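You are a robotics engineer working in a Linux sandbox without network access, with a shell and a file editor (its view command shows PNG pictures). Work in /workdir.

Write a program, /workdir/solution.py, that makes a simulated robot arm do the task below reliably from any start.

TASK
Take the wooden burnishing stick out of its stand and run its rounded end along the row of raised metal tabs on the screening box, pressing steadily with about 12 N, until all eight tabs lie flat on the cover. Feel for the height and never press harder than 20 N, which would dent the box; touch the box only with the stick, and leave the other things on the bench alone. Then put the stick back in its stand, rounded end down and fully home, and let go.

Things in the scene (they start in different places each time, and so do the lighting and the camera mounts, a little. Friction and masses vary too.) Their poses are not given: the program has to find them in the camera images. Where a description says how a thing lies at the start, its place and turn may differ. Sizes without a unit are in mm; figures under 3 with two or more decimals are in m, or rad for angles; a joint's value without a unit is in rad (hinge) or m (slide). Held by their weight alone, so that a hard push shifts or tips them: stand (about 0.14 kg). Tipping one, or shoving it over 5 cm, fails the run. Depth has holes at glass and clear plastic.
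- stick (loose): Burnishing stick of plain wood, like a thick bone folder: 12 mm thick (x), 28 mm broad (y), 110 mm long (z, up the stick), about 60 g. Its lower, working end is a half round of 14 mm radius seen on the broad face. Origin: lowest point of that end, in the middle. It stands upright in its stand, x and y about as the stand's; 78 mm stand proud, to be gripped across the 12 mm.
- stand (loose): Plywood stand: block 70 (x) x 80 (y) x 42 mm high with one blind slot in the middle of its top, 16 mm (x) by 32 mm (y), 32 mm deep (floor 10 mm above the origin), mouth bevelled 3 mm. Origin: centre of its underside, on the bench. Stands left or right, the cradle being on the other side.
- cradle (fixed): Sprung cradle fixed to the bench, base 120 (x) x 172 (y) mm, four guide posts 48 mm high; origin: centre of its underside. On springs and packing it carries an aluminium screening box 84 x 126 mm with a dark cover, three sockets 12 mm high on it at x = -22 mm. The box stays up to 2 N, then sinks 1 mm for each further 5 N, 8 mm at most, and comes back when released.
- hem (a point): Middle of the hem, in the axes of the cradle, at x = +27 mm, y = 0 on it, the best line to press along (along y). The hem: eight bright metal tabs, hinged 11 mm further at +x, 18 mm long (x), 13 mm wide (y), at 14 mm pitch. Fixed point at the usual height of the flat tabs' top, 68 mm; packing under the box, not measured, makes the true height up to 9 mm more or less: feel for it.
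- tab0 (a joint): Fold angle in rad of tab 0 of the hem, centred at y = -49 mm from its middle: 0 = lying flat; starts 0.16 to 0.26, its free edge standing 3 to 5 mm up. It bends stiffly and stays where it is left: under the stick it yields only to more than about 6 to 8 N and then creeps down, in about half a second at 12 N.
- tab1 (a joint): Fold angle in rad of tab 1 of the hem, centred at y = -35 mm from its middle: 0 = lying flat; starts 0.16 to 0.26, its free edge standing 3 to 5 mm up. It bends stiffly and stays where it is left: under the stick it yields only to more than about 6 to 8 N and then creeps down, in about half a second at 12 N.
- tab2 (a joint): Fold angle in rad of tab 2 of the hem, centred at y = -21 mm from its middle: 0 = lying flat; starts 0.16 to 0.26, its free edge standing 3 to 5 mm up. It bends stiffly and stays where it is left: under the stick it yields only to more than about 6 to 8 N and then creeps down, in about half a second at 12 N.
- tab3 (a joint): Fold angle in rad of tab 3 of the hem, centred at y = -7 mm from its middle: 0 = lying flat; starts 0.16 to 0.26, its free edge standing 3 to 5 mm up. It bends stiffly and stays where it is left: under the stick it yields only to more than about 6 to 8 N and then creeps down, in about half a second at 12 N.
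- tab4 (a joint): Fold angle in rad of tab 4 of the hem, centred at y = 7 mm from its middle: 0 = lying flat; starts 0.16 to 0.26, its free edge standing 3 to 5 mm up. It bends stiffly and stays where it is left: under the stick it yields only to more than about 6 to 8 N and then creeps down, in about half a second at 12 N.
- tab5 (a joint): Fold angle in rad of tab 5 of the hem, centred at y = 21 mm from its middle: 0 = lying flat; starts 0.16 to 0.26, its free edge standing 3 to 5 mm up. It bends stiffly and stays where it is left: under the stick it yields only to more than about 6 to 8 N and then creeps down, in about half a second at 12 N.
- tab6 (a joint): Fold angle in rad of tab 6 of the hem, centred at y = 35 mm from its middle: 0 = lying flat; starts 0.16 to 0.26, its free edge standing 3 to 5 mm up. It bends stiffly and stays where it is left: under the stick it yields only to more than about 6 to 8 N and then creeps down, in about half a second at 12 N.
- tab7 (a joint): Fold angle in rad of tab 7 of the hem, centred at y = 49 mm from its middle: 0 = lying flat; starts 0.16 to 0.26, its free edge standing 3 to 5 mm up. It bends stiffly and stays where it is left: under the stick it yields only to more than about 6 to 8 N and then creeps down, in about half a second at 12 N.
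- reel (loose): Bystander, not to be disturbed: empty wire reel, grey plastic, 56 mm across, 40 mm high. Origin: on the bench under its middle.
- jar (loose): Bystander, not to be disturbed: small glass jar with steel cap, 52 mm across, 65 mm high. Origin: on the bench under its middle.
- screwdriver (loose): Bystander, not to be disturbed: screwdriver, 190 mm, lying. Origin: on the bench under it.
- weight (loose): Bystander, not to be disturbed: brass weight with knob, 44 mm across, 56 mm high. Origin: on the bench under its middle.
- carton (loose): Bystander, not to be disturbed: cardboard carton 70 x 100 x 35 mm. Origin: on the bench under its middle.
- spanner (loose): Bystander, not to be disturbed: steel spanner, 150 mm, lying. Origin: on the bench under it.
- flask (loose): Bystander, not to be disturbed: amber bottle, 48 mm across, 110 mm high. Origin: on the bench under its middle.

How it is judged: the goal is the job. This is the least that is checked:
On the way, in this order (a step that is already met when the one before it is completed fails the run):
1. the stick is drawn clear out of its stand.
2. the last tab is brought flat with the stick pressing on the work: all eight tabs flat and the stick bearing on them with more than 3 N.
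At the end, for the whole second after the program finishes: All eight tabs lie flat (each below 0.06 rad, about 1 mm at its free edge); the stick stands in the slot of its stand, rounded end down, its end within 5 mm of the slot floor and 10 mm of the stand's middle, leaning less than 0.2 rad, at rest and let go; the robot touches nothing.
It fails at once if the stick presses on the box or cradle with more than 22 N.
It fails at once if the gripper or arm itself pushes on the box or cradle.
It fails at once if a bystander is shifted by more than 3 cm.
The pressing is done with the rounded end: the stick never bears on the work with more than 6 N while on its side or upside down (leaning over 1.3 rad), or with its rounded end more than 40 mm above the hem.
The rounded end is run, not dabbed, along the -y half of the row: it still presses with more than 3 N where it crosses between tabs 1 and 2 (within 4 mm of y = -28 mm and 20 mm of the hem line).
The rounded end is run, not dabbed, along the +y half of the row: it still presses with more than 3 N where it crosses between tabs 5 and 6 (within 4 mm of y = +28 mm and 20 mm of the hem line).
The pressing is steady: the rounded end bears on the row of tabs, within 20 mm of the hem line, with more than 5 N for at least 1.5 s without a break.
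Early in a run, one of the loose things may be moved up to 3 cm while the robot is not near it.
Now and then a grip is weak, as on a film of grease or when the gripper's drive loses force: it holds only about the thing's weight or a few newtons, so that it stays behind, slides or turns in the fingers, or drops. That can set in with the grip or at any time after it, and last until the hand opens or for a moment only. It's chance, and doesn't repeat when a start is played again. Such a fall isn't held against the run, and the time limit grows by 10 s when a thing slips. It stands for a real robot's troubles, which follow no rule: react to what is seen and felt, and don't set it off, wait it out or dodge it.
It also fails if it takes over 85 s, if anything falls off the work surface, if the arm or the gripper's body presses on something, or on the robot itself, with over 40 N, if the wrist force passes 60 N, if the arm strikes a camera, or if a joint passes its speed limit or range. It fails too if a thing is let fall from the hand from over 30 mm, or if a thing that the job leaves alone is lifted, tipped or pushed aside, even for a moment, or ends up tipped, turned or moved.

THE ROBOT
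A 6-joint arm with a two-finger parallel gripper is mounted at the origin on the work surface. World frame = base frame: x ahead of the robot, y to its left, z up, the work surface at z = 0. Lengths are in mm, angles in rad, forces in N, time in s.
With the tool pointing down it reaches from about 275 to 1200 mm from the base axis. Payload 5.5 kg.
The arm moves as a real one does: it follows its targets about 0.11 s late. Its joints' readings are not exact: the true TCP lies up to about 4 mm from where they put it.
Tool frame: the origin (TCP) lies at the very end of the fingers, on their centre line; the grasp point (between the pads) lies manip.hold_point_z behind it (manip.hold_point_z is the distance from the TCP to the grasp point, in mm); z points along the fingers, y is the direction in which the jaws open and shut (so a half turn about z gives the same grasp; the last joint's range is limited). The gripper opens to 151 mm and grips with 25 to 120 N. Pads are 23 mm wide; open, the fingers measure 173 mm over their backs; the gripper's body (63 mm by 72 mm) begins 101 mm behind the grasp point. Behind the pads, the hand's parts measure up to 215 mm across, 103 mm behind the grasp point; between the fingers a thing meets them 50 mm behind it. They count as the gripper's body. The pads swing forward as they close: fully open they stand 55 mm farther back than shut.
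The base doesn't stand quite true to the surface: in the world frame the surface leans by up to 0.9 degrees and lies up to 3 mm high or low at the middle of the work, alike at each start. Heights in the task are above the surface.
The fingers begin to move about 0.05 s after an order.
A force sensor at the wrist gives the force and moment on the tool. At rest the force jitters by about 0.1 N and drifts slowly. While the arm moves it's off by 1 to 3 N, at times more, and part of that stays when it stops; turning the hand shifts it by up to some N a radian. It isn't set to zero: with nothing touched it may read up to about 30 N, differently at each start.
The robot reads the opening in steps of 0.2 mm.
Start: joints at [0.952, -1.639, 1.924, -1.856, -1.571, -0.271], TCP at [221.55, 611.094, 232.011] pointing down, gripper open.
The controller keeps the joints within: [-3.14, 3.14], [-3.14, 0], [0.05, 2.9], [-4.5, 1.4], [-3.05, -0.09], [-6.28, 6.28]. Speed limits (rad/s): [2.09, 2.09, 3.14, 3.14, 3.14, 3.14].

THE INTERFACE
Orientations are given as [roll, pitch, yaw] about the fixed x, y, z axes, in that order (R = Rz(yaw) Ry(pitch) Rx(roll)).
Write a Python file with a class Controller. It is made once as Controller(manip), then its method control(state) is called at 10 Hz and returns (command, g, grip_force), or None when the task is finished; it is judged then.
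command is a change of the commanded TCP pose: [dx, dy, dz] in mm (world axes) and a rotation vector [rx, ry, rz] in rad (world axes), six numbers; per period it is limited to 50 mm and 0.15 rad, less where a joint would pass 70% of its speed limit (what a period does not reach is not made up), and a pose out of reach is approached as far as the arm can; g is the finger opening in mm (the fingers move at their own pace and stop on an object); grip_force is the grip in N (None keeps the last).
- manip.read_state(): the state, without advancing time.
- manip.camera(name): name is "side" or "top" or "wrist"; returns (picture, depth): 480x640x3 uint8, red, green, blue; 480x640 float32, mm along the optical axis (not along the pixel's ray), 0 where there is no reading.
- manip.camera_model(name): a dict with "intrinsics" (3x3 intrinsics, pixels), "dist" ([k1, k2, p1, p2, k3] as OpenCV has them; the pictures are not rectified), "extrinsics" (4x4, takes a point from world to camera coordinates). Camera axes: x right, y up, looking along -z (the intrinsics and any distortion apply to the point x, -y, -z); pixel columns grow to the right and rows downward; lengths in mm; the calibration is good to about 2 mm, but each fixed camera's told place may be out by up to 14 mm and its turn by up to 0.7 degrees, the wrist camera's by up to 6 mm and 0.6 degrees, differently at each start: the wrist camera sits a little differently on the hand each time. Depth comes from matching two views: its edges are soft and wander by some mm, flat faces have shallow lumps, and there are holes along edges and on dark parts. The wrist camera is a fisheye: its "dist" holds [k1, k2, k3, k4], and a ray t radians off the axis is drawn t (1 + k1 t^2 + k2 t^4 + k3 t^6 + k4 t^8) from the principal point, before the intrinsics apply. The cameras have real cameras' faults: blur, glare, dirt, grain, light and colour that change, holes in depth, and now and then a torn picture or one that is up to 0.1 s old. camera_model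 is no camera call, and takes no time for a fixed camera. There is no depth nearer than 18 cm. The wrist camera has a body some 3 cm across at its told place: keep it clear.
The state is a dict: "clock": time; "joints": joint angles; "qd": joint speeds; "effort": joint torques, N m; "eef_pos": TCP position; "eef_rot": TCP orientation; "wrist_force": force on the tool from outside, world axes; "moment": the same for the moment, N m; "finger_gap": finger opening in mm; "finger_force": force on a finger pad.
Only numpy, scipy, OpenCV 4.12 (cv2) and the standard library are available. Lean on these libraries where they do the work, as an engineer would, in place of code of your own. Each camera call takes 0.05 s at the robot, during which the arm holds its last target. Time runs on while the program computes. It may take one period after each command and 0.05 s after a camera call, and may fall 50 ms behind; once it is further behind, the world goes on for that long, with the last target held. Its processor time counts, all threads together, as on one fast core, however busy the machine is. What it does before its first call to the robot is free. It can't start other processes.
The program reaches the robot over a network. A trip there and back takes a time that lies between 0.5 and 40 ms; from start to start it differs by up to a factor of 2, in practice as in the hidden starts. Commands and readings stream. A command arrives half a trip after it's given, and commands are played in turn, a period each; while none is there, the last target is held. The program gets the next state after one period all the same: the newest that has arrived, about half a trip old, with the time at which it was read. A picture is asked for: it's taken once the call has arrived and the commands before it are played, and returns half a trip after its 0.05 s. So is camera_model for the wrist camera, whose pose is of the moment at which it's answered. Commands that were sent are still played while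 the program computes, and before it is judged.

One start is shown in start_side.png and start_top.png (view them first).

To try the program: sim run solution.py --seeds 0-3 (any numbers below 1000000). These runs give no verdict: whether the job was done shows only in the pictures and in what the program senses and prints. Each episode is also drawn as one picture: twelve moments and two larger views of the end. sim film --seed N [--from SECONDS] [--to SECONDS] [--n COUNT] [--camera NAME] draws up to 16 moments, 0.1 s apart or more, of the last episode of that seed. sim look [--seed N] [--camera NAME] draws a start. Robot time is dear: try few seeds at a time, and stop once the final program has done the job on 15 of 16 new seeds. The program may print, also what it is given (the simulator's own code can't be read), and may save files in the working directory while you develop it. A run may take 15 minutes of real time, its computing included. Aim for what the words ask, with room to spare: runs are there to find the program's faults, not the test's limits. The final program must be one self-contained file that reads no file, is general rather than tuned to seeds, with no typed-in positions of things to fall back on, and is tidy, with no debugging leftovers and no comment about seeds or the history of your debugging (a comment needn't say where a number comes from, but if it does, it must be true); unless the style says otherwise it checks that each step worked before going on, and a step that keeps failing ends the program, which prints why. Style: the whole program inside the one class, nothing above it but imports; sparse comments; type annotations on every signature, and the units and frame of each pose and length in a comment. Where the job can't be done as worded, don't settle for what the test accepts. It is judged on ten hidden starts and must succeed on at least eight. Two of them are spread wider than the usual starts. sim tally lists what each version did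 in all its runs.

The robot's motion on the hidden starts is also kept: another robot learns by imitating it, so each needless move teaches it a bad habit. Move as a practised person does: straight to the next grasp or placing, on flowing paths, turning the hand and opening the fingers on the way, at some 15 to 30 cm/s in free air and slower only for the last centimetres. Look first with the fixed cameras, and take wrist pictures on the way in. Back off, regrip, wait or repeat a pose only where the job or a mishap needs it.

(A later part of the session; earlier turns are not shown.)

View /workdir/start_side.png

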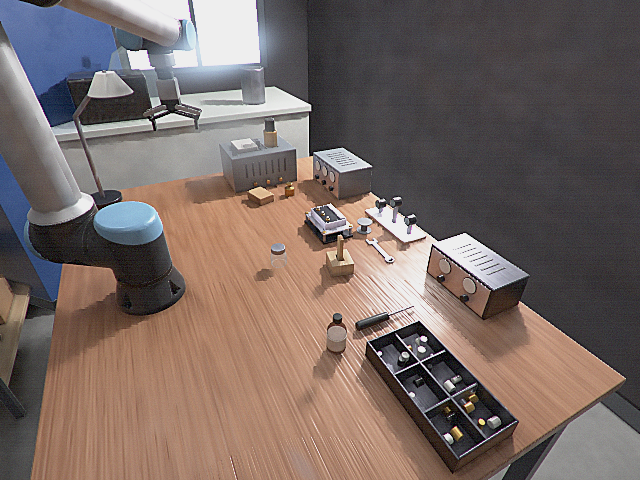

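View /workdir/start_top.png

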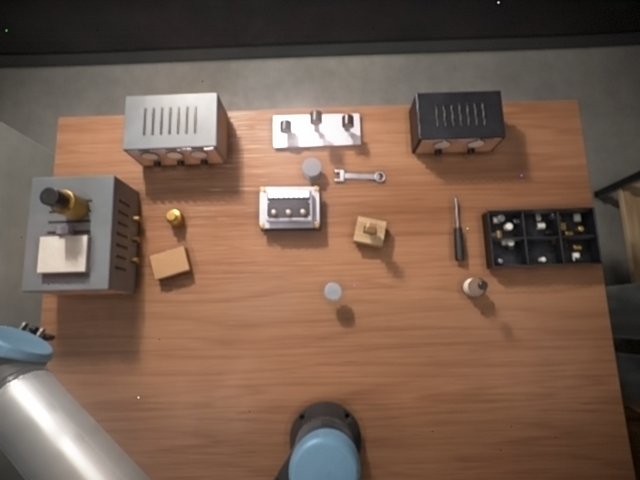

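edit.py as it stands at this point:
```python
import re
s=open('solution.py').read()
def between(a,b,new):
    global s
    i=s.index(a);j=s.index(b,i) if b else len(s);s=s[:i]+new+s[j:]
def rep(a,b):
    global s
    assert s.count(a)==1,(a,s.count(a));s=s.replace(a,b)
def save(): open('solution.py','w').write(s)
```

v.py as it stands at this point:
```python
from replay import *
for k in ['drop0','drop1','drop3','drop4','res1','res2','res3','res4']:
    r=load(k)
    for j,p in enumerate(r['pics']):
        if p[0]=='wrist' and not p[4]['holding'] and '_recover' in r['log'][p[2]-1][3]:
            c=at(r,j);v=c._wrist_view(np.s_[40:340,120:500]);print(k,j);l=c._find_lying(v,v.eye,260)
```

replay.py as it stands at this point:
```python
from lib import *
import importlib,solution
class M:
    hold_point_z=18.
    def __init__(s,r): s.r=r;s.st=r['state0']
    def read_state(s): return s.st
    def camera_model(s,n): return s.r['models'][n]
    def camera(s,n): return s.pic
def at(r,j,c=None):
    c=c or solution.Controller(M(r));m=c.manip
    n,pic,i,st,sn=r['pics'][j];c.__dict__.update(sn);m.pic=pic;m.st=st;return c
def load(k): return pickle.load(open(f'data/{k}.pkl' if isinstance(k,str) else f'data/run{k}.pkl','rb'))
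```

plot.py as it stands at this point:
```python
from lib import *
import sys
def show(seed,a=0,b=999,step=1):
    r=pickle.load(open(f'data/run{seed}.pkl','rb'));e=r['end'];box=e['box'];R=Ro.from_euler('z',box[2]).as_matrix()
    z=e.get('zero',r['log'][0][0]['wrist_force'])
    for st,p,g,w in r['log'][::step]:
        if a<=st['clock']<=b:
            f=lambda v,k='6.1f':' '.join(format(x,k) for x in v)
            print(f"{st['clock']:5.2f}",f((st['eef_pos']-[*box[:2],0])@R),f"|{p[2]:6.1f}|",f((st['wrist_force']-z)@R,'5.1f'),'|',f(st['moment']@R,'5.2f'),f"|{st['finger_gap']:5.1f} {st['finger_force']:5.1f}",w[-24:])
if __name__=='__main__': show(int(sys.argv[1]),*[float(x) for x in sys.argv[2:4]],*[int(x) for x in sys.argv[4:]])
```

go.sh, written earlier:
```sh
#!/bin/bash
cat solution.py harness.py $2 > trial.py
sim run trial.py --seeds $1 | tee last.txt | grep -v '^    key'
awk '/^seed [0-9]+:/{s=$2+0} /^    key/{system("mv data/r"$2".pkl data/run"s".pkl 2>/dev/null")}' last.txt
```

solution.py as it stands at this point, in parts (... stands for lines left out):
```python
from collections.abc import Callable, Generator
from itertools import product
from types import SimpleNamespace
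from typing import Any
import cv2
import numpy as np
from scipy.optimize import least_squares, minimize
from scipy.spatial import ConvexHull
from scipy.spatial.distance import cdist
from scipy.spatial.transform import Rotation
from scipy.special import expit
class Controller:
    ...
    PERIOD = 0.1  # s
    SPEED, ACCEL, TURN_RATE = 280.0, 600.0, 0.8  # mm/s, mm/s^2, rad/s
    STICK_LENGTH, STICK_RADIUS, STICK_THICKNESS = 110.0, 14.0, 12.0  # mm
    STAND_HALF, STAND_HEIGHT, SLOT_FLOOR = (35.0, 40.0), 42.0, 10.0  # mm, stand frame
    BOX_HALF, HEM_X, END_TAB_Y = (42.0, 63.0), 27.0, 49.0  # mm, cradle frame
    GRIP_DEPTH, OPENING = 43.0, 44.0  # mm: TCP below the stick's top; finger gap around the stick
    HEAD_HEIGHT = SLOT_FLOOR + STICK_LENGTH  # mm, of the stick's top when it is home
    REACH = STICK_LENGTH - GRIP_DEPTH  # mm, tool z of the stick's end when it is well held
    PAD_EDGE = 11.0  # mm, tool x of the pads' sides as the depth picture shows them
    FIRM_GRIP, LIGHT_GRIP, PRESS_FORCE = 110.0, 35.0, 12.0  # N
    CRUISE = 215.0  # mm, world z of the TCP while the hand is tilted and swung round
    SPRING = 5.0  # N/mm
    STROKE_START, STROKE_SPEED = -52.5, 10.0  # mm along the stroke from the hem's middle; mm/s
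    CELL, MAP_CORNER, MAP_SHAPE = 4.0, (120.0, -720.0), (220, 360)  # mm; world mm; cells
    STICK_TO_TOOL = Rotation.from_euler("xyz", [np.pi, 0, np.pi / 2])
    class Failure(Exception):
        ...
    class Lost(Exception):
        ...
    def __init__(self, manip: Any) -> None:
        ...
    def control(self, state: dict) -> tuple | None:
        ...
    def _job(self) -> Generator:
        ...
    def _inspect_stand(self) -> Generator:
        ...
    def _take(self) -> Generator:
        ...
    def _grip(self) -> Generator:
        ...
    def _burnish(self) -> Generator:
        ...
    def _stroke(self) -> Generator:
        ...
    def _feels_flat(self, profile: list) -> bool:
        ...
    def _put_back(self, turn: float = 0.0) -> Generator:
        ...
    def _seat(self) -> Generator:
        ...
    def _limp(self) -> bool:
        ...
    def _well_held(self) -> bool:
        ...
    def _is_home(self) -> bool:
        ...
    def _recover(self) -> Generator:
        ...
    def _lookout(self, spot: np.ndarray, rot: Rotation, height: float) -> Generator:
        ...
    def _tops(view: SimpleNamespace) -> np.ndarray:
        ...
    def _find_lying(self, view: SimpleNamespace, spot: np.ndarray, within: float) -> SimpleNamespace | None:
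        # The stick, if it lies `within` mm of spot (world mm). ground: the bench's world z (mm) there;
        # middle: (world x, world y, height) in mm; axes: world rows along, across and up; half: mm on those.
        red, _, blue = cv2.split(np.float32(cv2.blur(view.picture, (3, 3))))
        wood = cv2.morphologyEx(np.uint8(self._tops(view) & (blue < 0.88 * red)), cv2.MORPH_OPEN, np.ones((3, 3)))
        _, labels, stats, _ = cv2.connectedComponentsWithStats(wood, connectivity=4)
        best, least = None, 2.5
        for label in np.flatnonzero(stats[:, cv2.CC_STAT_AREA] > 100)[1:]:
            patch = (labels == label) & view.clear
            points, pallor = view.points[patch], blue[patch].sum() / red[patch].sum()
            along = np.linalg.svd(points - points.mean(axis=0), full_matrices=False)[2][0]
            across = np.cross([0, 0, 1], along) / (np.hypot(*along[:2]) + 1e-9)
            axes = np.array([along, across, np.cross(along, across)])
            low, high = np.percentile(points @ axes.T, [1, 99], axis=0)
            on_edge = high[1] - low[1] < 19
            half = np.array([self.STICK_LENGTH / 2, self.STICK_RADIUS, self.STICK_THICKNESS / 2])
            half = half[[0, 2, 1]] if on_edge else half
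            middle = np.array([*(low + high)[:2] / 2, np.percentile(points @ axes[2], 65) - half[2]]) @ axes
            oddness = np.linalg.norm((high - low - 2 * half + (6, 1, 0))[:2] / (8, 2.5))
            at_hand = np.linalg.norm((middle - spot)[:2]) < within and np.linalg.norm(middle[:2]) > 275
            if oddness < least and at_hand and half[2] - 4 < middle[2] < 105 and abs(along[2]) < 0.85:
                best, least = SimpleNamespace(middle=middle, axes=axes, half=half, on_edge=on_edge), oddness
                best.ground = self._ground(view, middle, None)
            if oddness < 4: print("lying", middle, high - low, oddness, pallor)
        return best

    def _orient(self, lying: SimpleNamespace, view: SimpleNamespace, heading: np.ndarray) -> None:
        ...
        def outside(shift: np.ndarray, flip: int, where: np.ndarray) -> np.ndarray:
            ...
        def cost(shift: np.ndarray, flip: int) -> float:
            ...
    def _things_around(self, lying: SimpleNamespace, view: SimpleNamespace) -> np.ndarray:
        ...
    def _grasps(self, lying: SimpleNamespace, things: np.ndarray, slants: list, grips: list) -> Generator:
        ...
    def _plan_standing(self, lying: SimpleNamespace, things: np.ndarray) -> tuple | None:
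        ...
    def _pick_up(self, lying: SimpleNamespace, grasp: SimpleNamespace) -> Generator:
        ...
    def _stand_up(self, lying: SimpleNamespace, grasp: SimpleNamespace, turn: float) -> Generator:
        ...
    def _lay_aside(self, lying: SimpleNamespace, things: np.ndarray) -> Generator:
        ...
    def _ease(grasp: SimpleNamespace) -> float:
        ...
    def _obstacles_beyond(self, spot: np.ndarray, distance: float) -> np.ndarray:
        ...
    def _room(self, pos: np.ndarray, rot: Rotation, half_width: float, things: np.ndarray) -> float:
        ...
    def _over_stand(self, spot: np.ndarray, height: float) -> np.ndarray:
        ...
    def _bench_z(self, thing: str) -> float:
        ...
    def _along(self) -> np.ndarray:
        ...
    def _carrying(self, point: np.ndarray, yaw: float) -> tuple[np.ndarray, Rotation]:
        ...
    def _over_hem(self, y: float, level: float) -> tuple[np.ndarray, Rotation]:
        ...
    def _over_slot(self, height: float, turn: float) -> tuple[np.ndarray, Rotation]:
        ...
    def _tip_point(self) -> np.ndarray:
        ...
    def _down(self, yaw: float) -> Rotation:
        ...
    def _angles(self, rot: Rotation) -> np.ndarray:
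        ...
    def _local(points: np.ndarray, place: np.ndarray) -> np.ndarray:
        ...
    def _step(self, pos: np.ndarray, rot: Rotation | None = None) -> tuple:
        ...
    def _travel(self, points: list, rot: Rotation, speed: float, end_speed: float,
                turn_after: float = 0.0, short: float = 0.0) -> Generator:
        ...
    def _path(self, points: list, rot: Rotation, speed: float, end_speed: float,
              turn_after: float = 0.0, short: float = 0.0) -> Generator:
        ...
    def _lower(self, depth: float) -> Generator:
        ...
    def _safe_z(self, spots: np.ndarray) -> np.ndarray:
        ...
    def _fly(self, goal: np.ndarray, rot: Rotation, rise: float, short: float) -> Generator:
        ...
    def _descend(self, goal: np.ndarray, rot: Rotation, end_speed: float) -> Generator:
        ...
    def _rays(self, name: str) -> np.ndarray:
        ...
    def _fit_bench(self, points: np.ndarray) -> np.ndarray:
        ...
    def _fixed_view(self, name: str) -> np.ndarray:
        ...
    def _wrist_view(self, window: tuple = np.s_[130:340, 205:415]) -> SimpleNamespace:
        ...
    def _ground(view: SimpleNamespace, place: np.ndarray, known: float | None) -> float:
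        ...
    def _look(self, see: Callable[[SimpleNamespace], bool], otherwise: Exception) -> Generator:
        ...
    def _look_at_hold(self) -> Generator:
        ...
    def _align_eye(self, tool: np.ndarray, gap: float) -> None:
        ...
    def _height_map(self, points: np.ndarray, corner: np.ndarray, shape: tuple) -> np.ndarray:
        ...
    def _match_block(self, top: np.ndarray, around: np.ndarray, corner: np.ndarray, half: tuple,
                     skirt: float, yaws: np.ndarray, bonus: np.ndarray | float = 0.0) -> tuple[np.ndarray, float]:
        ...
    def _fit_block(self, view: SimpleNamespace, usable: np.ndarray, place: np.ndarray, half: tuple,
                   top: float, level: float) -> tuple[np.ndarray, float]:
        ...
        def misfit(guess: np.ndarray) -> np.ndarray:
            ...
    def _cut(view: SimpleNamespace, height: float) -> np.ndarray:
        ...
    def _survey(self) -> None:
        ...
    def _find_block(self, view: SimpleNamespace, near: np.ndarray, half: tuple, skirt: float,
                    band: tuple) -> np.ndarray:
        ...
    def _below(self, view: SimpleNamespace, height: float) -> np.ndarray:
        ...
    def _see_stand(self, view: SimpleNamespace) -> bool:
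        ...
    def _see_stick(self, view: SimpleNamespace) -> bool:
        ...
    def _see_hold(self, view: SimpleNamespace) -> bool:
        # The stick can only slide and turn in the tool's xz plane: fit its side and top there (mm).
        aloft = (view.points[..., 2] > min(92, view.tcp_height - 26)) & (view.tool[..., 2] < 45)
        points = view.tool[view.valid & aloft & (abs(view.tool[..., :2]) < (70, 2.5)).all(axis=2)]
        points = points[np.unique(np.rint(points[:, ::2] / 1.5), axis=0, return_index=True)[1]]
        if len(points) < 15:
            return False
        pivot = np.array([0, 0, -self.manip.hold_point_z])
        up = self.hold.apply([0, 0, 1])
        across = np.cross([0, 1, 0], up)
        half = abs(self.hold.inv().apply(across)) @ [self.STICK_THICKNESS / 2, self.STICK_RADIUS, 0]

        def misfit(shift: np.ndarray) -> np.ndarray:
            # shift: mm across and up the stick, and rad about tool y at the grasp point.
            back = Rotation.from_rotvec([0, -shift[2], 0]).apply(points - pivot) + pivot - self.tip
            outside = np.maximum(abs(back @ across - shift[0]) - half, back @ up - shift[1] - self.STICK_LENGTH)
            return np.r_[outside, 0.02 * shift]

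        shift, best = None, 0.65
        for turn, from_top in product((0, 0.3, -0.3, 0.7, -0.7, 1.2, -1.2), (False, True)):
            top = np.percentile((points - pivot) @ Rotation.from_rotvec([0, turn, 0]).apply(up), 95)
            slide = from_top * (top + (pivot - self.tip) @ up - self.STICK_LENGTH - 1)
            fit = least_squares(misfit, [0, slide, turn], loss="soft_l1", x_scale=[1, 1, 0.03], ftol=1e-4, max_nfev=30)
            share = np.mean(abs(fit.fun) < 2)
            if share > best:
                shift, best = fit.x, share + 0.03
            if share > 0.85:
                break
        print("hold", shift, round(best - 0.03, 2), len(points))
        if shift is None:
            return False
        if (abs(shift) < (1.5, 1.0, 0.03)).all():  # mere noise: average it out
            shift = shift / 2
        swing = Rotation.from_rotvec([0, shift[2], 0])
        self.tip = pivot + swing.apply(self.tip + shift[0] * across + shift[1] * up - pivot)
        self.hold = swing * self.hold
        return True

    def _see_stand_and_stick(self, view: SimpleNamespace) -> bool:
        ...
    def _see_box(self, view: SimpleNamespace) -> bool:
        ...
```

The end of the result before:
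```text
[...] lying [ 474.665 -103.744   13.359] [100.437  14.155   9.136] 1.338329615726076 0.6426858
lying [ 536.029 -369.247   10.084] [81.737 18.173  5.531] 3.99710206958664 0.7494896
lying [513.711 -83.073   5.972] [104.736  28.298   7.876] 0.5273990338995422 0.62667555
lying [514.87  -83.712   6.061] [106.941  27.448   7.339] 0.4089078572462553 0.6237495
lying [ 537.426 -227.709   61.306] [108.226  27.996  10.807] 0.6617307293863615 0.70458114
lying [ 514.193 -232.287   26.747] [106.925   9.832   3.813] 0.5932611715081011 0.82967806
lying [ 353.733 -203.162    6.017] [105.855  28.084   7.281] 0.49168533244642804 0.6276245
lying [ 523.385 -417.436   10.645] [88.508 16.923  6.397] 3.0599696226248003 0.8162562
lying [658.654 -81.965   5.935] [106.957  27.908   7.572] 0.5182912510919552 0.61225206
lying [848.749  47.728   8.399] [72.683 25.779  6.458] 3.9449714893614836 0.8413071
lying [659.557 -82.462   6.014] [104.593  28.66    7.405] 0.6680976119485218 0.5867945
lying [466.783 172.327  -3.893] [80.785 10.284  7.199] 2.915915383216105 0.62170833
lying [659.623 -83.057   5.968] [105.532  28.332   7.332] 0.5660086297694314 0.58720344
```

```bash
cd /workdir; cat > e7.py <<'E'
from edit import *
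rep('''            points, pallor = view.points[patch], blue[patch].sum() / red[patch].sum()
''','''            points = view.points[patch]
''')
rep('''            oddness = np.linalg.norm((high - low - 2 * half + (6, 1, 0))[:2] / (8, 2.5))
''','''            too_grey = max(blue[patch].sum() / red[patch].sum() - 0.68, 0) / 0.045
            too_dark = max(0.8 - red[patch].mean() / np.median(red), 0) / 0.12
            oddness = np.linalg.norm([*(high - low - 2 * half + (6, 1, 0))[:2] / (8, 2.5), too_grey, too_dark])
''')
rep("oddness, pallor)","oddness, too_grey, too_dark)")
save()
E
python3 e7.py; python3 v.py | grep lying | awk '{print $(NF-2),$(NF-1),$NF, $2,$3,$4,$5}' | sort -n | tail -14; ./go.sh 0-5 sab_drop.py | grep -v -e shades -e '  hold' -e '  stand' -e '  box' -e drawn| cut -c1-200
```

```text
0.6680976119485218 0.0 0.0 [659.557 -82.462 6.014] [104.593
0.7502111264367151 0.0 0.0 [551.621 -87.696 33.791] [100.069
0.9099321073407692 0.0 0.0 [551.682 -88.826 34.494] [98.781
1.0136820157671287 0.0 0.0 [550.927 -89.08 34.375] [100.778
1.0243168244301033 0.0 0.0 [550.917 -89.173 34.387] [99.026
1.131601457705557 0.5462474 0.7377317 [ 537.426 -227.709 61.306]
1.338329615726076 0.0 0.0 [ 474.665 -103.744 13.359]
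1.3975981890584743 0.0 0.0 [636.19 -64.103 13.025] [101.276
1.4999000239229252 0.6261163 0.0 [581.906 -90.813 13.402] [101.904
1.6870615581141972 0.26672283 0.0 [ 419.632 -170.972 13.377]
3.232897516504171 2.5455182 0.0 [870.714 118.278 7.498] [95.879
3.3786719513643195 3.3261788 0.0 [ 514.193 -232.287 26.747]
3.514843382541915 0.0 1.2847613 [ 786.851 -330.305 88.213]
3.7310763639378406 0.0 1.623264 [ 787.555 -324.325 87.862]
seed 0: ran (55.53 s, 0.65 s of it while the program computed)
  peaks (forces smoothed over 0.04 s; joint_speed as a share of its limit): {'wrist_N': 15.23, 'joint_speed': 0.54}
  printed:
    head [1.564 1.296] 120.2 0.014
    SAB drop _burnish/_fly 7 6.2167 [475.089 -34.528 193.373]
    Lost the stick; looking for it.
    lying [510.155 213.922  45.48 ] [111.804   8.347   7.448] 2.9059677334909404 2.5232606 0.0
    lying [487.215  71.096  13.54 ] [102.792  10.79    7.275] 0.17275840864399467 0.0 0.0
    lying [487.694  71.405  13.468] [102.708  13.836   8.546] 1.1459458523900206 0.0 0.0
    lying [497.147 -43.074  36.231] [77.715 25.097  6.868] 3.933703961384346 2.0247486 0.0
    orient -0.02268778444388949 -0.8998591885962491 [ 1.709  0.776 -0.213] [0.298 0.955 0.006]
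    pick [491.658  84.114  10.231] [0.605 0.    2.839] [59.458  0.    37.127] 8.363419870757276 9.7917
    seat [473.184 -48.248   8.954] [-0.068  0.034  5.854]
    head [0.268 5.086] 120.3 0.021
    felt 1.1 [0.    0.026 0.041 0.103 0.066 0.074 0.09  0.074]
    seat [472.981 -50.868  10.075] [-0.136  0.001  5.792]
    head [ 0.365 -3.264] 120.1 0.013
    Done: the tabs feel flat and the stick is home.
seed 1: ran (60.39 s, 0.64 s of it while the program computed)
  peaks (forces smoothed over 0.04 s; joint_speed as a share of its limit): {'wrist_N': 12.6, 'joint_speed': 0.33}
  printed:
    head [0.418 2.194] 119.8 0.02
    SAB drop _burnish/_fly 15 5.8333 [541.109  61.202 240.007]
    Lost the stick; looking for it.
    lying [598.182 -91.289  13.637] [99.645  9.804  7.425] 0.7245931222390395 0.0 0.0
    lying [597.157 -87.175  13.651] [100.561  12.755   9.529] 1.11889724115814 0.75792867 0.0
    lying [ 784.885 -413.672   48.73 ] [102.398   5.788  12.52 ] 2.4117383533095014 0.0 1.1956404
    orient 0.02730895843425929 0.9570745224535824 [ 0.753 -0.546 -1.908] [ 0.452 -0.892  0.02 ]
    pick [597.589 -88.028   5.751] [-0.02   0.     0.469] [ 55.   0. -10.] 36.50568956917297 9.0083
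    lying [594.928  68.885  13.362] [100.345  14.282  10.931] 1.4350583174122693 0.35725963 0.0
    orient -0.03496624707759079 -2.9992626262470465 [ 2.776 -1.315 -0.771] [ 0.013 -1.     0.018]
    pick [595.271  41.627  12.721] [ 0.767 -0.     0.013] [61.675  0.    58.533] 48.0259679022044 18.9083
    seat [466.967 270.852   9.307] [0.002 0.029 7.443]
    head [-0.056 -5.313] 119.2 0.015
    felt -2.9 [0.107 0.087 0.129 0.087 0.086 0.129 0.    0.038]
    seat [466.46  268.116   9.554] [0.042 0.781 8.16 ]
    head [ 0.145 -1.677] 119.5 0.014
    Done: the tabs feel flat and the stick is home.
seed 2: ran (46.5 s, 0.62 s of it while the program computed)
  peaks (forces smoothed over 0.04 s; joint_speed as a share of its limit): {'wrist_N': 14.0, 'joint_speed': 0.38}
  printed:
    head [-0.049  2.47 ] 118.9 0.018
    felt -0.3 [0.011 0.011 0.076 0.    0.063 0.032 0.013 0.039]
    SAB drop _put_back/_fly 14 23.6667 [621.003 -24.699 221.615]
    Lost the stick; looking for it.
    lying [643.845 -41.88   13.34 ] [100.735   9.027   9.166] 0.8886506237517611 0.0 0.0
    lying [643.11  -39.126  12.877] [97.346 13.077 11.544] 1.1755168258701838 0.0 0.0
    orient 0.022766563591020736 -0.006236478651817778 [-3.276  0.658 -0.895] [-0.391 -0.92   0.007]
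    pick [638.515 -49.939  12.689] [ 0.604 -0.    -0.402] [59.458 -0.    37.127] 24.850816716301942 27.8333
    seat [ 605.772 -156.027    7.094] [-0.162  1.81   7.894]
    head [  0.598 -10.067] 117.6 0.013
    Done: the tabs feel flat and the stick is home.
seed 3: ran (65.03 s, 0.67 s of it while the program computed)
  peaks (forces smoothed over 0.04 s; joint_speed as a share of its limit): {'wrist_N': 13.71, 'joint_speed': 0.49}
  printed:
    head [0.601 2.234] 119.8 0.019
    SAB drop _burnish/_fly 10 6.2917 [514.698  51.584 233.607]
    Lost the stick; looking for it.
    lying [586.074 -77.891   5.846] [105.093  28.449   7.251] 0.5953453243839709 0.0 0.0
    lying [ 787.265 -405.875   91.815] [90.807  6.008  9.975] 3.7112724062984315 0.0 2.6582792
    lying [585.606 -77.425   5.98 ] [105.226  27.23    7.268] 0.17875366563678455 0.0 0.0
    lying [ 787.39  -327.742   88.158] [79.215  8.738 19.818] 3.6644298444771803 0.0 1.7352239
    orient 0.05628297076184646 0.7611714811460782 [-0.796  0.318 -0.134] [ 0.807 -0.591  0.001]
    pick [572.86  -68.098   8.776] [-0.001  0.     0.939] [40.  0. -2.] 21.65781167748338 9.0667
    lying [603.691  79.269   6.071] [106.297  27.545   7.353] 0.3604751308574104 0.0 0.0
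    orient 0.09322330389441713 2.9999037928145507 [-1.908 -0.058  0.222] [ 0.008 -1.     0.002]
    pick [603.907  51.19   15.4  ] [ 0.783 -0.     0.008] [56.018 -0.    64.19 ] 32.38985500476655 19.9583
    seat [493.532 131.642   8.62 ] [0.167 0.229 7.197]
    head [1.786 7.856] 119.5 0.02
    felt -1.1 [0.081 0.086 0.081 0.071 0.071 0.067 0.025 0.   ]
    seat [490.073 130.614   9.339] [-0.008 -0.265  4.193]
    head [-0.307 -4.567] 119.1 0.014
    Done: the tabs feel flat and the stick is home.
seed 4: stopped at 26.01 s: the force at the wrist passed 60 N (26.01 s, 0.42 s of it while the program computed)
  peaks (forces smoothed over 0.04 s; joint_speed as a share of its limit): {'wrist_N': 62.6, 'joint_speed': 0.35}
  printed:
    head [1.138 1.762] 119.5 0.012
    SAB drop _burnish/_fly 5 6.525 [ 649.761 -199.801  153.331]
    Lost the stick; looking for it.
    lying [633.118 -82.028   6.092] [104.51   26.949   7.356] 0.06699825811219824 0.0 0.0
    lying [633.682 -81.049   5.873] [105.143  28.169   7.273] 0.48902411014729535 0.0 0.0
    orient -0.04031159806691716 -0.9572909108244229 [ 0.573 -0.134  0.904] [-0.46   0.888 -0.002]
    pick [620.134 -54.916   9.097] [ 0.787  0.    -2.663] [56.018  0.    64.19 ] 65.98939544062154 11.1917
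seed 5: ran (47.31 s, 0.53 s of it while the program computed)
  peaks (forces smoothed over 0.04 s; joint_speed as a share of its limit): {'wrist_N': 12.92, 'joint_speed': 0.48}
  printed:
    head [-0.115  1.783] 120.9 0.011
    felt -1.5 [0.    0.009 0.035 0.059 0.083 0.015 0.095 0.062]
    SAB drop _put_back/_fly 8 21.6667 [ 604.371 -120.623  190.488]
    Lost the stick; looking for it.
    lying [558.614  15.625  13.758] [100.438  10.553   8.24 ] 0.4798164382006297 0.0 0.0
    lying [560.393  17.925  13.933] [100.83   13.806   8.42 ] 1.190108462669347 0.0 0.0
    lying [ 547.057 -205.788   33.937] [116.208  12.642   3.059] 3.8074279336824755 3.3219879 0.83734
    orient -0.03305021203364024 -0.9646837910102141 [ 2.786 -0.21   0.38 ] [-0.314  0.949  0.008]
    pick [551.848  43.781   6.89 ] [ 0.777 -0.    -2.822] [61.675  0.    58.533] 53.43990304517358 25.15
    seat [458.02  283.29    9.324] [ 0.075 -0.109  7.876]
    head [-0.643 -7.792] 120.1 0.012
    Done: the tabs feel flat and the stick is home.
6 run
```

```bash
cd /workdir; sed -n '/^seed 4: st/,/^seed 5/p' last.txt | tail -6; p=$(sim film --seed 4 --from 19 --to 26 --n 6 --camera side | awk '{print $2}'); cp $p a.png
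```

View /workdir/a.png

```text
    orient -0.04031159806691716 -0.9572909108244229 [ 0.573 -0.134  0.904] [-0.46   0.888 -0.002]
    pick [620.134 -54.916   9.097] [ 0.787  0.    -2.663] [56.018  0.    64.19 ] 65.98939544062154 11.1917
    hold [-1.575 37.292  0.006] 0.9 130
    hold [-0.5    0.    -0.015] 0.92 81
    stand [ 647.961 -199.614   -0.31 ] 0.014 -0.2
seed 5: ran (47.31 s, 0.53 s of it while the program computed)
```

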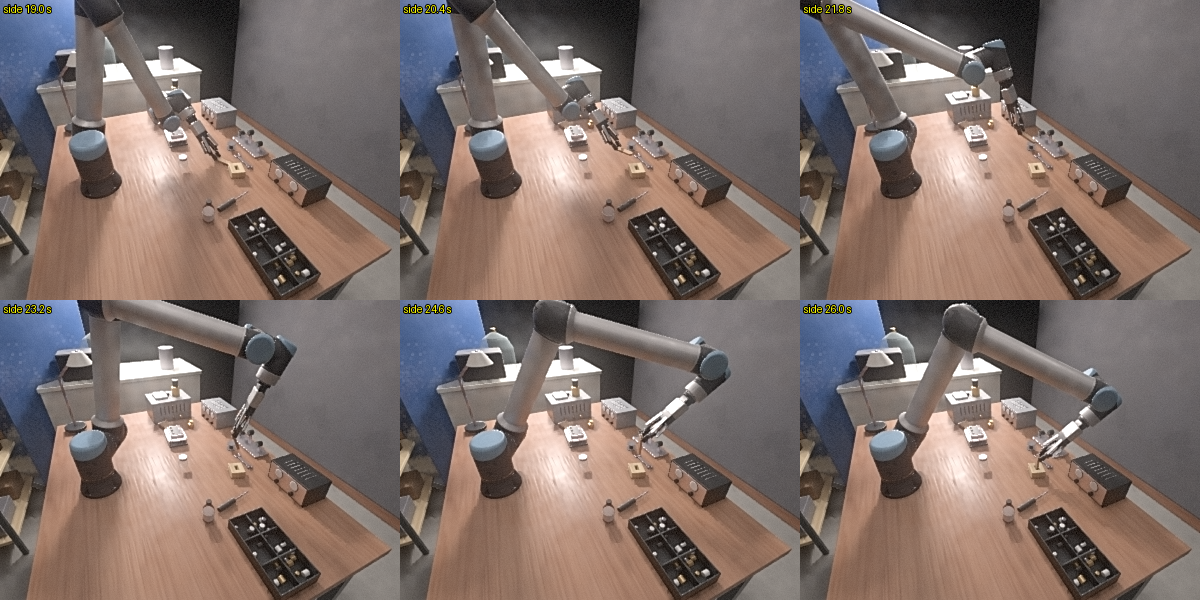

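```bash
cd /workdir; cat > e8.py <<'E'
from edit import *
rep('''            outside = np.maximum(abs(back @ across - shift[0]) - half, back @ up - shift[1] - self.STICK_LENGTH)
''','''            ends = abs(back @ up - shift[1] - self.STICK_LENGTH / 2) - self.STICK_LENGTH / 2
            outside = np.maximum(abs(back @ across - shift[0]) - half, ends)
''')
rep('''        shift, best = None, 0.65
''','''        def slide_to_top(seen: np.ndarray, turn: float) -> float:
            # The slide (mm) that puts the stick's top at the upper end of these points (tool mm).
            top = np.percentile((seen - pivot) @ Rotation.from_rotvec([0, turn, 0]).apply(up), 96)
            return top + (pivot - self.tip) @ up - self.STICK_LENGTH

        shift, best = None, 0.65
''')
between("            top = np.percentile((points - pivot)","            fit = least_squares(misfit, [0, slide","            slide = from_top * slide_to_top(points, turn)\n")
rep('''        if (abs(shift) < (1.5''','''        on_stick = points[abs(misfit(shift)[:-3]) < 2]
        slide = slide_to_top(on_stick, shift[2])
        if shift[1] > slide + 5 and np.percentile(on_stick[:, 2], 4) > -50:  # unless too near for depth
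            shift[1] = slide + 2
        if (abs(shift) < (1.5''')
save()
E
python3 e8.py
cat > sab_weak.py <<'E'
    def _tamper(s,st,r):
        if r is None: return r
        b=s.__dict__.setdefault('sab',{'n':0,'t':None,'g':12.0,'on':False})
        k=int(abs(s.rec['models']['top']['extrinsics'][0][3])*1000)
        leg,at,f={16158:('_burnish/_stroke',60,1.5),24432:('_burnish/_stroke',100,1.0),28383:('_burnish/_fly',12,1.5),14116:('_put_back/_fly',8,1.0)}[k]
        if s._where().startswith(leg): b['n']+=1
        if b['n']==at and b['t'] is None: b['t']=st['clock'];b['on']=True;b['g']=11.9;print('SAB weak',leg,at,st['clock'])
        if r[1]>15: b['on']=False
        if b['on']:
            if st['clock']>b['t']+.25: b['g']+=np.clip((st['finger_force']-f)*.008,-.02,.03)
            return r[0],b['g'],r[2]
        return r
E
./go.sh 0-3 sab_weak.py | grep -v -e shades -e '  stand' -e drawn| cut -c1-200
```

```text
seed 0: ran (31.66 s, 0.43 s of it while the program computed)
  peaks (forces smoothed over 0.04 s; joint_speed as a share of its limit): {'wrist_N': 15.44, 'joint_speed': 0.53}
  printed:
    head [1.062 1.206] 120.3 0.016
    hold [ 0.731 -0.448  0.   ] 0.97 88
    hold [ 0.641 -0.263 -0.011] 0.97 95
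    box [496.845 229.929  -0.611] 0.017 57.0 -0.3
    hold [ 0.258 -0.229  0.008] 0.96 104
    box [497.789 230.074  -0.603] 0.019 57.1 -0.4
    hold [ 0.136  0.09  -0.008] 0.94 118
    SAB weak _burnish/_stroke 60 13.6083
    felt 1.9 [0.052 0.    0.045]
    The stick slides under load; gripping again.
    hold [ 1.419  2.732 -0.017] 0.93 120
    box [498.029 229.853  -0.599] 0.016 56.9 0.9
    hold [-0.129  0.087  0.004] 0.95 102
    felt 1.4 [0.07  0.091 0.079 0.051 0.027 0.   ]
    hold [-0.12   0.079 -0.008] 0.94 106
    hold [ 0.478 -0.129  0.011] 0.95 97
    seat [472.476 -50.297   9.888] [0.239 0.004 5.638]
    head [-0.187 -3.742] 120.0 0.013
    Done: the tabs feel flat and the stick is home.
seed 1: ran (33.24 s, 0.42 s of it while the program computed)
  peaks (forces smoothed over 0.04 s; joint_speed as a share of its limit): {'wrist_N': 13.05, 'joint_speed': 0.29}
  printed:
    head [0.19  2.942] 119.8 0.016
    hold [ 1.314 -0.784 -0.01 ] 0.98 93
    hold [ 0.829 -0.676 -0.019] 0.93 94
    box [ 601.256 -244.805    0.57 ] 0.013 70.3 4.5
    hold [ 0.469 -0.316  0.018] 0.95 122
    box [ 601.874 -244.244    0.567] 0.017 70.3 4.7
    hold [-0.109 -0.094 -0.002] 0.97 114
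    SAB weak _burnish/_stroke 100 17.9417
    felt -3.0 [0.044 0.085 0.038 0.    0.044]
    The stick slides under load; gripping again.
    hold [-2.795 -2.03  -0.082] 0.98 109
    box [ 601.998 -243.798    0.571] 0.011 70.2 5.1
    hold [-0.006 -0.072 -0.005] 0.97 109
    felt -0.8 [0.    0.051 0.034 0.014]
    hold [-0.356  0.065 -0.008] 0.99 96
    hold [ 0.142 -0.154  0.01 ] 0.99 107
    seat [466.37  268.541   9.587] [ 0.335 -0.027  4.247]
    head [ 0.128 -3.974] 119.3 0.013
    Done: the tabs feel flat and the stick is home.
seed 2: ran (32.37 s, 0.39 s of it while the program computed)
  peaks (forces smoothed over 0.04 s; joint_speed as a share of its limit): {'wrist_N': 14.27, 'joint_speed': 0.29}
  printed:
    head [-0.235  1.52 ] 119.2 0.027
    hold [ 0.957 -1.827 -0.018] 0.89 101
    hold [ 0.07  -0.237 -0.019] 0.98 81
    SAB weak _burnish/_fly 12 7.1083
    box [611.98  111.692  -0.072] 0.016 67.7 2.0
    hold [-0.478  0.957 -0.001] 0.94 111
    box [612.112 112.772  -0.075] 0.019 67.8 2.0
    hold [0.048 0.455 0.013] 1.0 119
    The stick slides under load; gripping again.
    hold [1.264 3.127 0.017] 0.95 118
    box [611.944 112.635  -0.07 ] 0.02 67.7 2.0
    hold [-0.043 -0.179 -0.022] 0.96 110
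    felt -0.5 [0.102 0.127 0.131 0.125 0.098 0.134 0.166 0.   ]
    hold [-0.233  0.083 -0.001] 0.98 121
    hold None 0.62 140
    retry _see_hold
    hold None 0.62 142
    retry _see_hold
    hold None 0.62 132
    retry _see_hold
    hold None 0.62 135
    retry _see_hold
    hold None 0.62 131
    retry _see_hold
    hold None 0.62 129
    retry _see_hold
    Stopped: the wrist camera does not show the held stick
seed 3: ran (28.08 s, 0.41 s of it while the program computed)
  peaks (forces smoothed over 0.04 s; joint_speed as a share of its limit): {'wrist_N': 14.0, 'joint_speed': 0.32}
  printed:
    head [0.656 2.215] 119.8 0.018
    hold [ 0.045 -0.358 -0.044] 0.99 94
    hold [ 0.289 -0.084  0.01 ] 0.95 101
    box [ 564.513 -226.971    0.323] 0.015 66.5 -1.2
    hold [-0.175 -0.218  0.012] 0.96 104
    box [ 561.973 -219.082    0.325] 0.015 66.5 -2.3
    hold [0.275 0.118 0.011] 0.98 101
    felt -1.1 [0.047 0.04  0.054 0.073 0.047 0.061 0.079 0.   ]
    SAB weak _put_back/_fly 8 21.9417
    hold [0.185 0.775 0.006] 0.96 107
    hold [-0.026  0.413 -0.019] 0.91 94
    seat [489.887 129.164   9.532] [-0.079  0.01  -0.154]
    head [-0.258 -2.669] 119.1 0.02
    Done: the tabs feel flat and the stick is home.
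4 run
```

```bash
cd /workdir; cp data/run2.pkl data/weak2.pkl; cat > v.py <<'E'
from replay import *
a=[];b=[]
r=load(2);js=[j for j,p in enumerate(r['pics']) if p[0]=='wrist' and p[4]['holding']]
for j in [js[0],js[4],js[-7],js[-6],js[-1]]:
        c=at(r,j);v=c._wrist_view();print(j,c.tip,c.state['finger_gap'],c.state['finger_force'],v.tcp_height)
        im=np.zeros((420,384,3),np.uint8)
        for p in v.tool[v.valid&(abs(v.tool[...,1])<2.5)]: cv2.circle(im,(int(192+p[0]*2.5),int(200+p[2]*2.5)),1,(255,255,0),-1)
        a.append(cv2.resize(v.picture[80:200,40:160,::-1],(384,384)));b.append(im)
cv2.imwrite('a.png',np.vstack([np.hstack(a),np.hstack(b)]))
E
python3 v.py; python3 plot.py 1 17.7 20.5 | cut -c1-110
```

View /workdir/a.png

```text
4 [ 0.  0. 67.] 7.887 111.04477384782513 78.92358890704784
8 [-2.477  0.    59.88 ] 7.887 111.35336600596929 129.04685024099462
10 [-3.235  0.    56.835] 7.887 111.19896939759201 150.85516384038493
11 [-3.167  0.    56.794] 7.887 112.533086623298 66.72740601909533
16 [-3.167  0.    56.794] 7.887 111.17419872454775 66.96111732208888
17.74   27.2   15.1  142.3 | 140.9|   0.8  -2.2  12.8 | -1.38 -0.13 -0.02 |  7.9 113.4 _burnish/_stroke
17.84   27.2   16.2  142.3 | 141.0|   0.6  -1.5  12.8 | -0.98 -0.08 -0.02 |  7.9 113.4 _burnish/_stroke
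17.94   27.2   17.4  142.3 | 141.1|   0.4  -1.1  12.8 | -0.66  0.01 -0.02 |  7.9 113.4 _burnish/_stroke
18.04   27.1   18.4  142.3 | 140.8|   0.0  -0.1  10.0 | -0.31  0.14 -0.01 | 10.8  40.3 _burnish/_stroke
18.14   27.1   19.9  141.9 | 140.8|   1.1  -0.1   6.5 | -0.07 -0.40 -0.01 | 12.0   3.2 _burnish
18.24   27.0   21.1  141.4 | 141.3|   0.3   0.3   1.1 | -0.01  0.05 -0.02 | 14.6   0.0 _burnish/_grip
18.34   26.8   21.9  140.9 | 141.8|   0.4   0.1   0.7 | -0.04  0.02 -0.02 | 18.4   0.0 _burnish/_grip
18.44   26.8   21.9  141.3 | 144.6|   0.3   0.7   4.5 |  0.08 -0.01 -0.01 |  7.9 111.3 _burnish/_travel
18.62   26.7   22.0  141.9 | 152.2|  -0.1   0.1  -0.6 | -0.05  0.02 -0.01 |  7.9 111.2 _burnish/_travel
18.73   26.7   22.1  144.0 | 159.4|  -0.1  -0.2  -0.9 | -0.06  0.03 -0.01 |  7.9 111.2 _burnish/_travel
18.82   26.7   22.2  149.8 | 161.8|   0.3   0.1   0.1 | -0.05  0.01 -0.01 |  7.9 111.2 _burnish/_travel
18.93   26.7   22.0  156.7 | 162.6|   0.3   0.3   1.0 | -0.06  0.01 -0.01 |  7.9 111.2 burnish/_descend/_trave
19.10   26.8   21.8  161.6 | 160.4|   0.3   1.3  -0.1 |  0.08  0.02 -0.01 |  7.9 111.2 burnish/_descend/_trave
19.20   26.8   20.3  162.2 | 156.7|  -0.2   2.1   0.6 |  0.23  0.03 -0.01 |  7.9 111.2 burnish/_descend/_trave
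19.30   27.0   14.8  160.9 | 153.4|   0.0   0.3   0.0 | -0.15  0.02 -0.01 |  7.9 111.2 burnish/_descend/_trave
19.40   27.0    8.7  157.9 | 152.6|   0.2  -2.2  -0.1 | -0.54  0.02 -0.01 |  7.9 111.2 _burnish/_stroke
19.50   26.9    6.3  154.7 | 151.8|   0.1  -0.5  -0.2 | -0.49  0.02 -0.01 |  7.9 111.2 _burnish/_stroke
19.60   26.9    6.1  152.9 | 151.0|   0.1  -0.1   0.2 | -0.38  0.01 -0.01 |  7.9 111.2 _burnish/_stroke
19.70   27.0    6.1  152.0 | 150.2|  -0.2   0.1   0.3 | -0.35  0.02 -0.00 |  7.9 111.2 _burnish/_stroke
19.80   27.0    6.1  151.2 | 149.4|   0.1  -0.2   0.1 | -0.35  0.01 -0.01 |  7.9 111.2 _burnish/_stroke
19.90   27.0    6.1  150.5 | 148.6|   0.0   0.2  -0.2 | -0.35  0.02 -0.01 |  7.9 111.2 _burnish/_stroke
20.00   27.0    6.1  149.7 | 147.8|   0.2   0.3   0.0 | -0.35  0.02 -0.01 |  7.9 111.2 _burnish/_stroke
20.10   27.0    6.1  148.8 | 147.0|   0.1   0.3  -0.4 | -0.35  0.02 -0.01 |  7.9 111.2 _burnish/_stroke
20.20   26.9    6.2  148.0 | 146.2|   0.3   0.5   0.4 | -0.35  0.02 -0.00 |  7.9 111.2 _burnish/_stroke
20.30   27.0    6.2  147.3 | 145.4|   0.0   0.3  -0.3 | -0.34  0.02 -0.01 |  7.9 111.2 _burnish/_stroke
20.40   27.0    6.2  146.5 | 144.6|  -0.1   0.1  -0.1 | -0.35  0.01 -0.01 |  7.9 111.2 _burnish/_stroke
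20.50   27.0    6.1  145.7 | 143.8|   0.3   0.1  -0.1 | -0.35  0.02 -0.01 |  7.9 111.2 _burnish/_stroke
```

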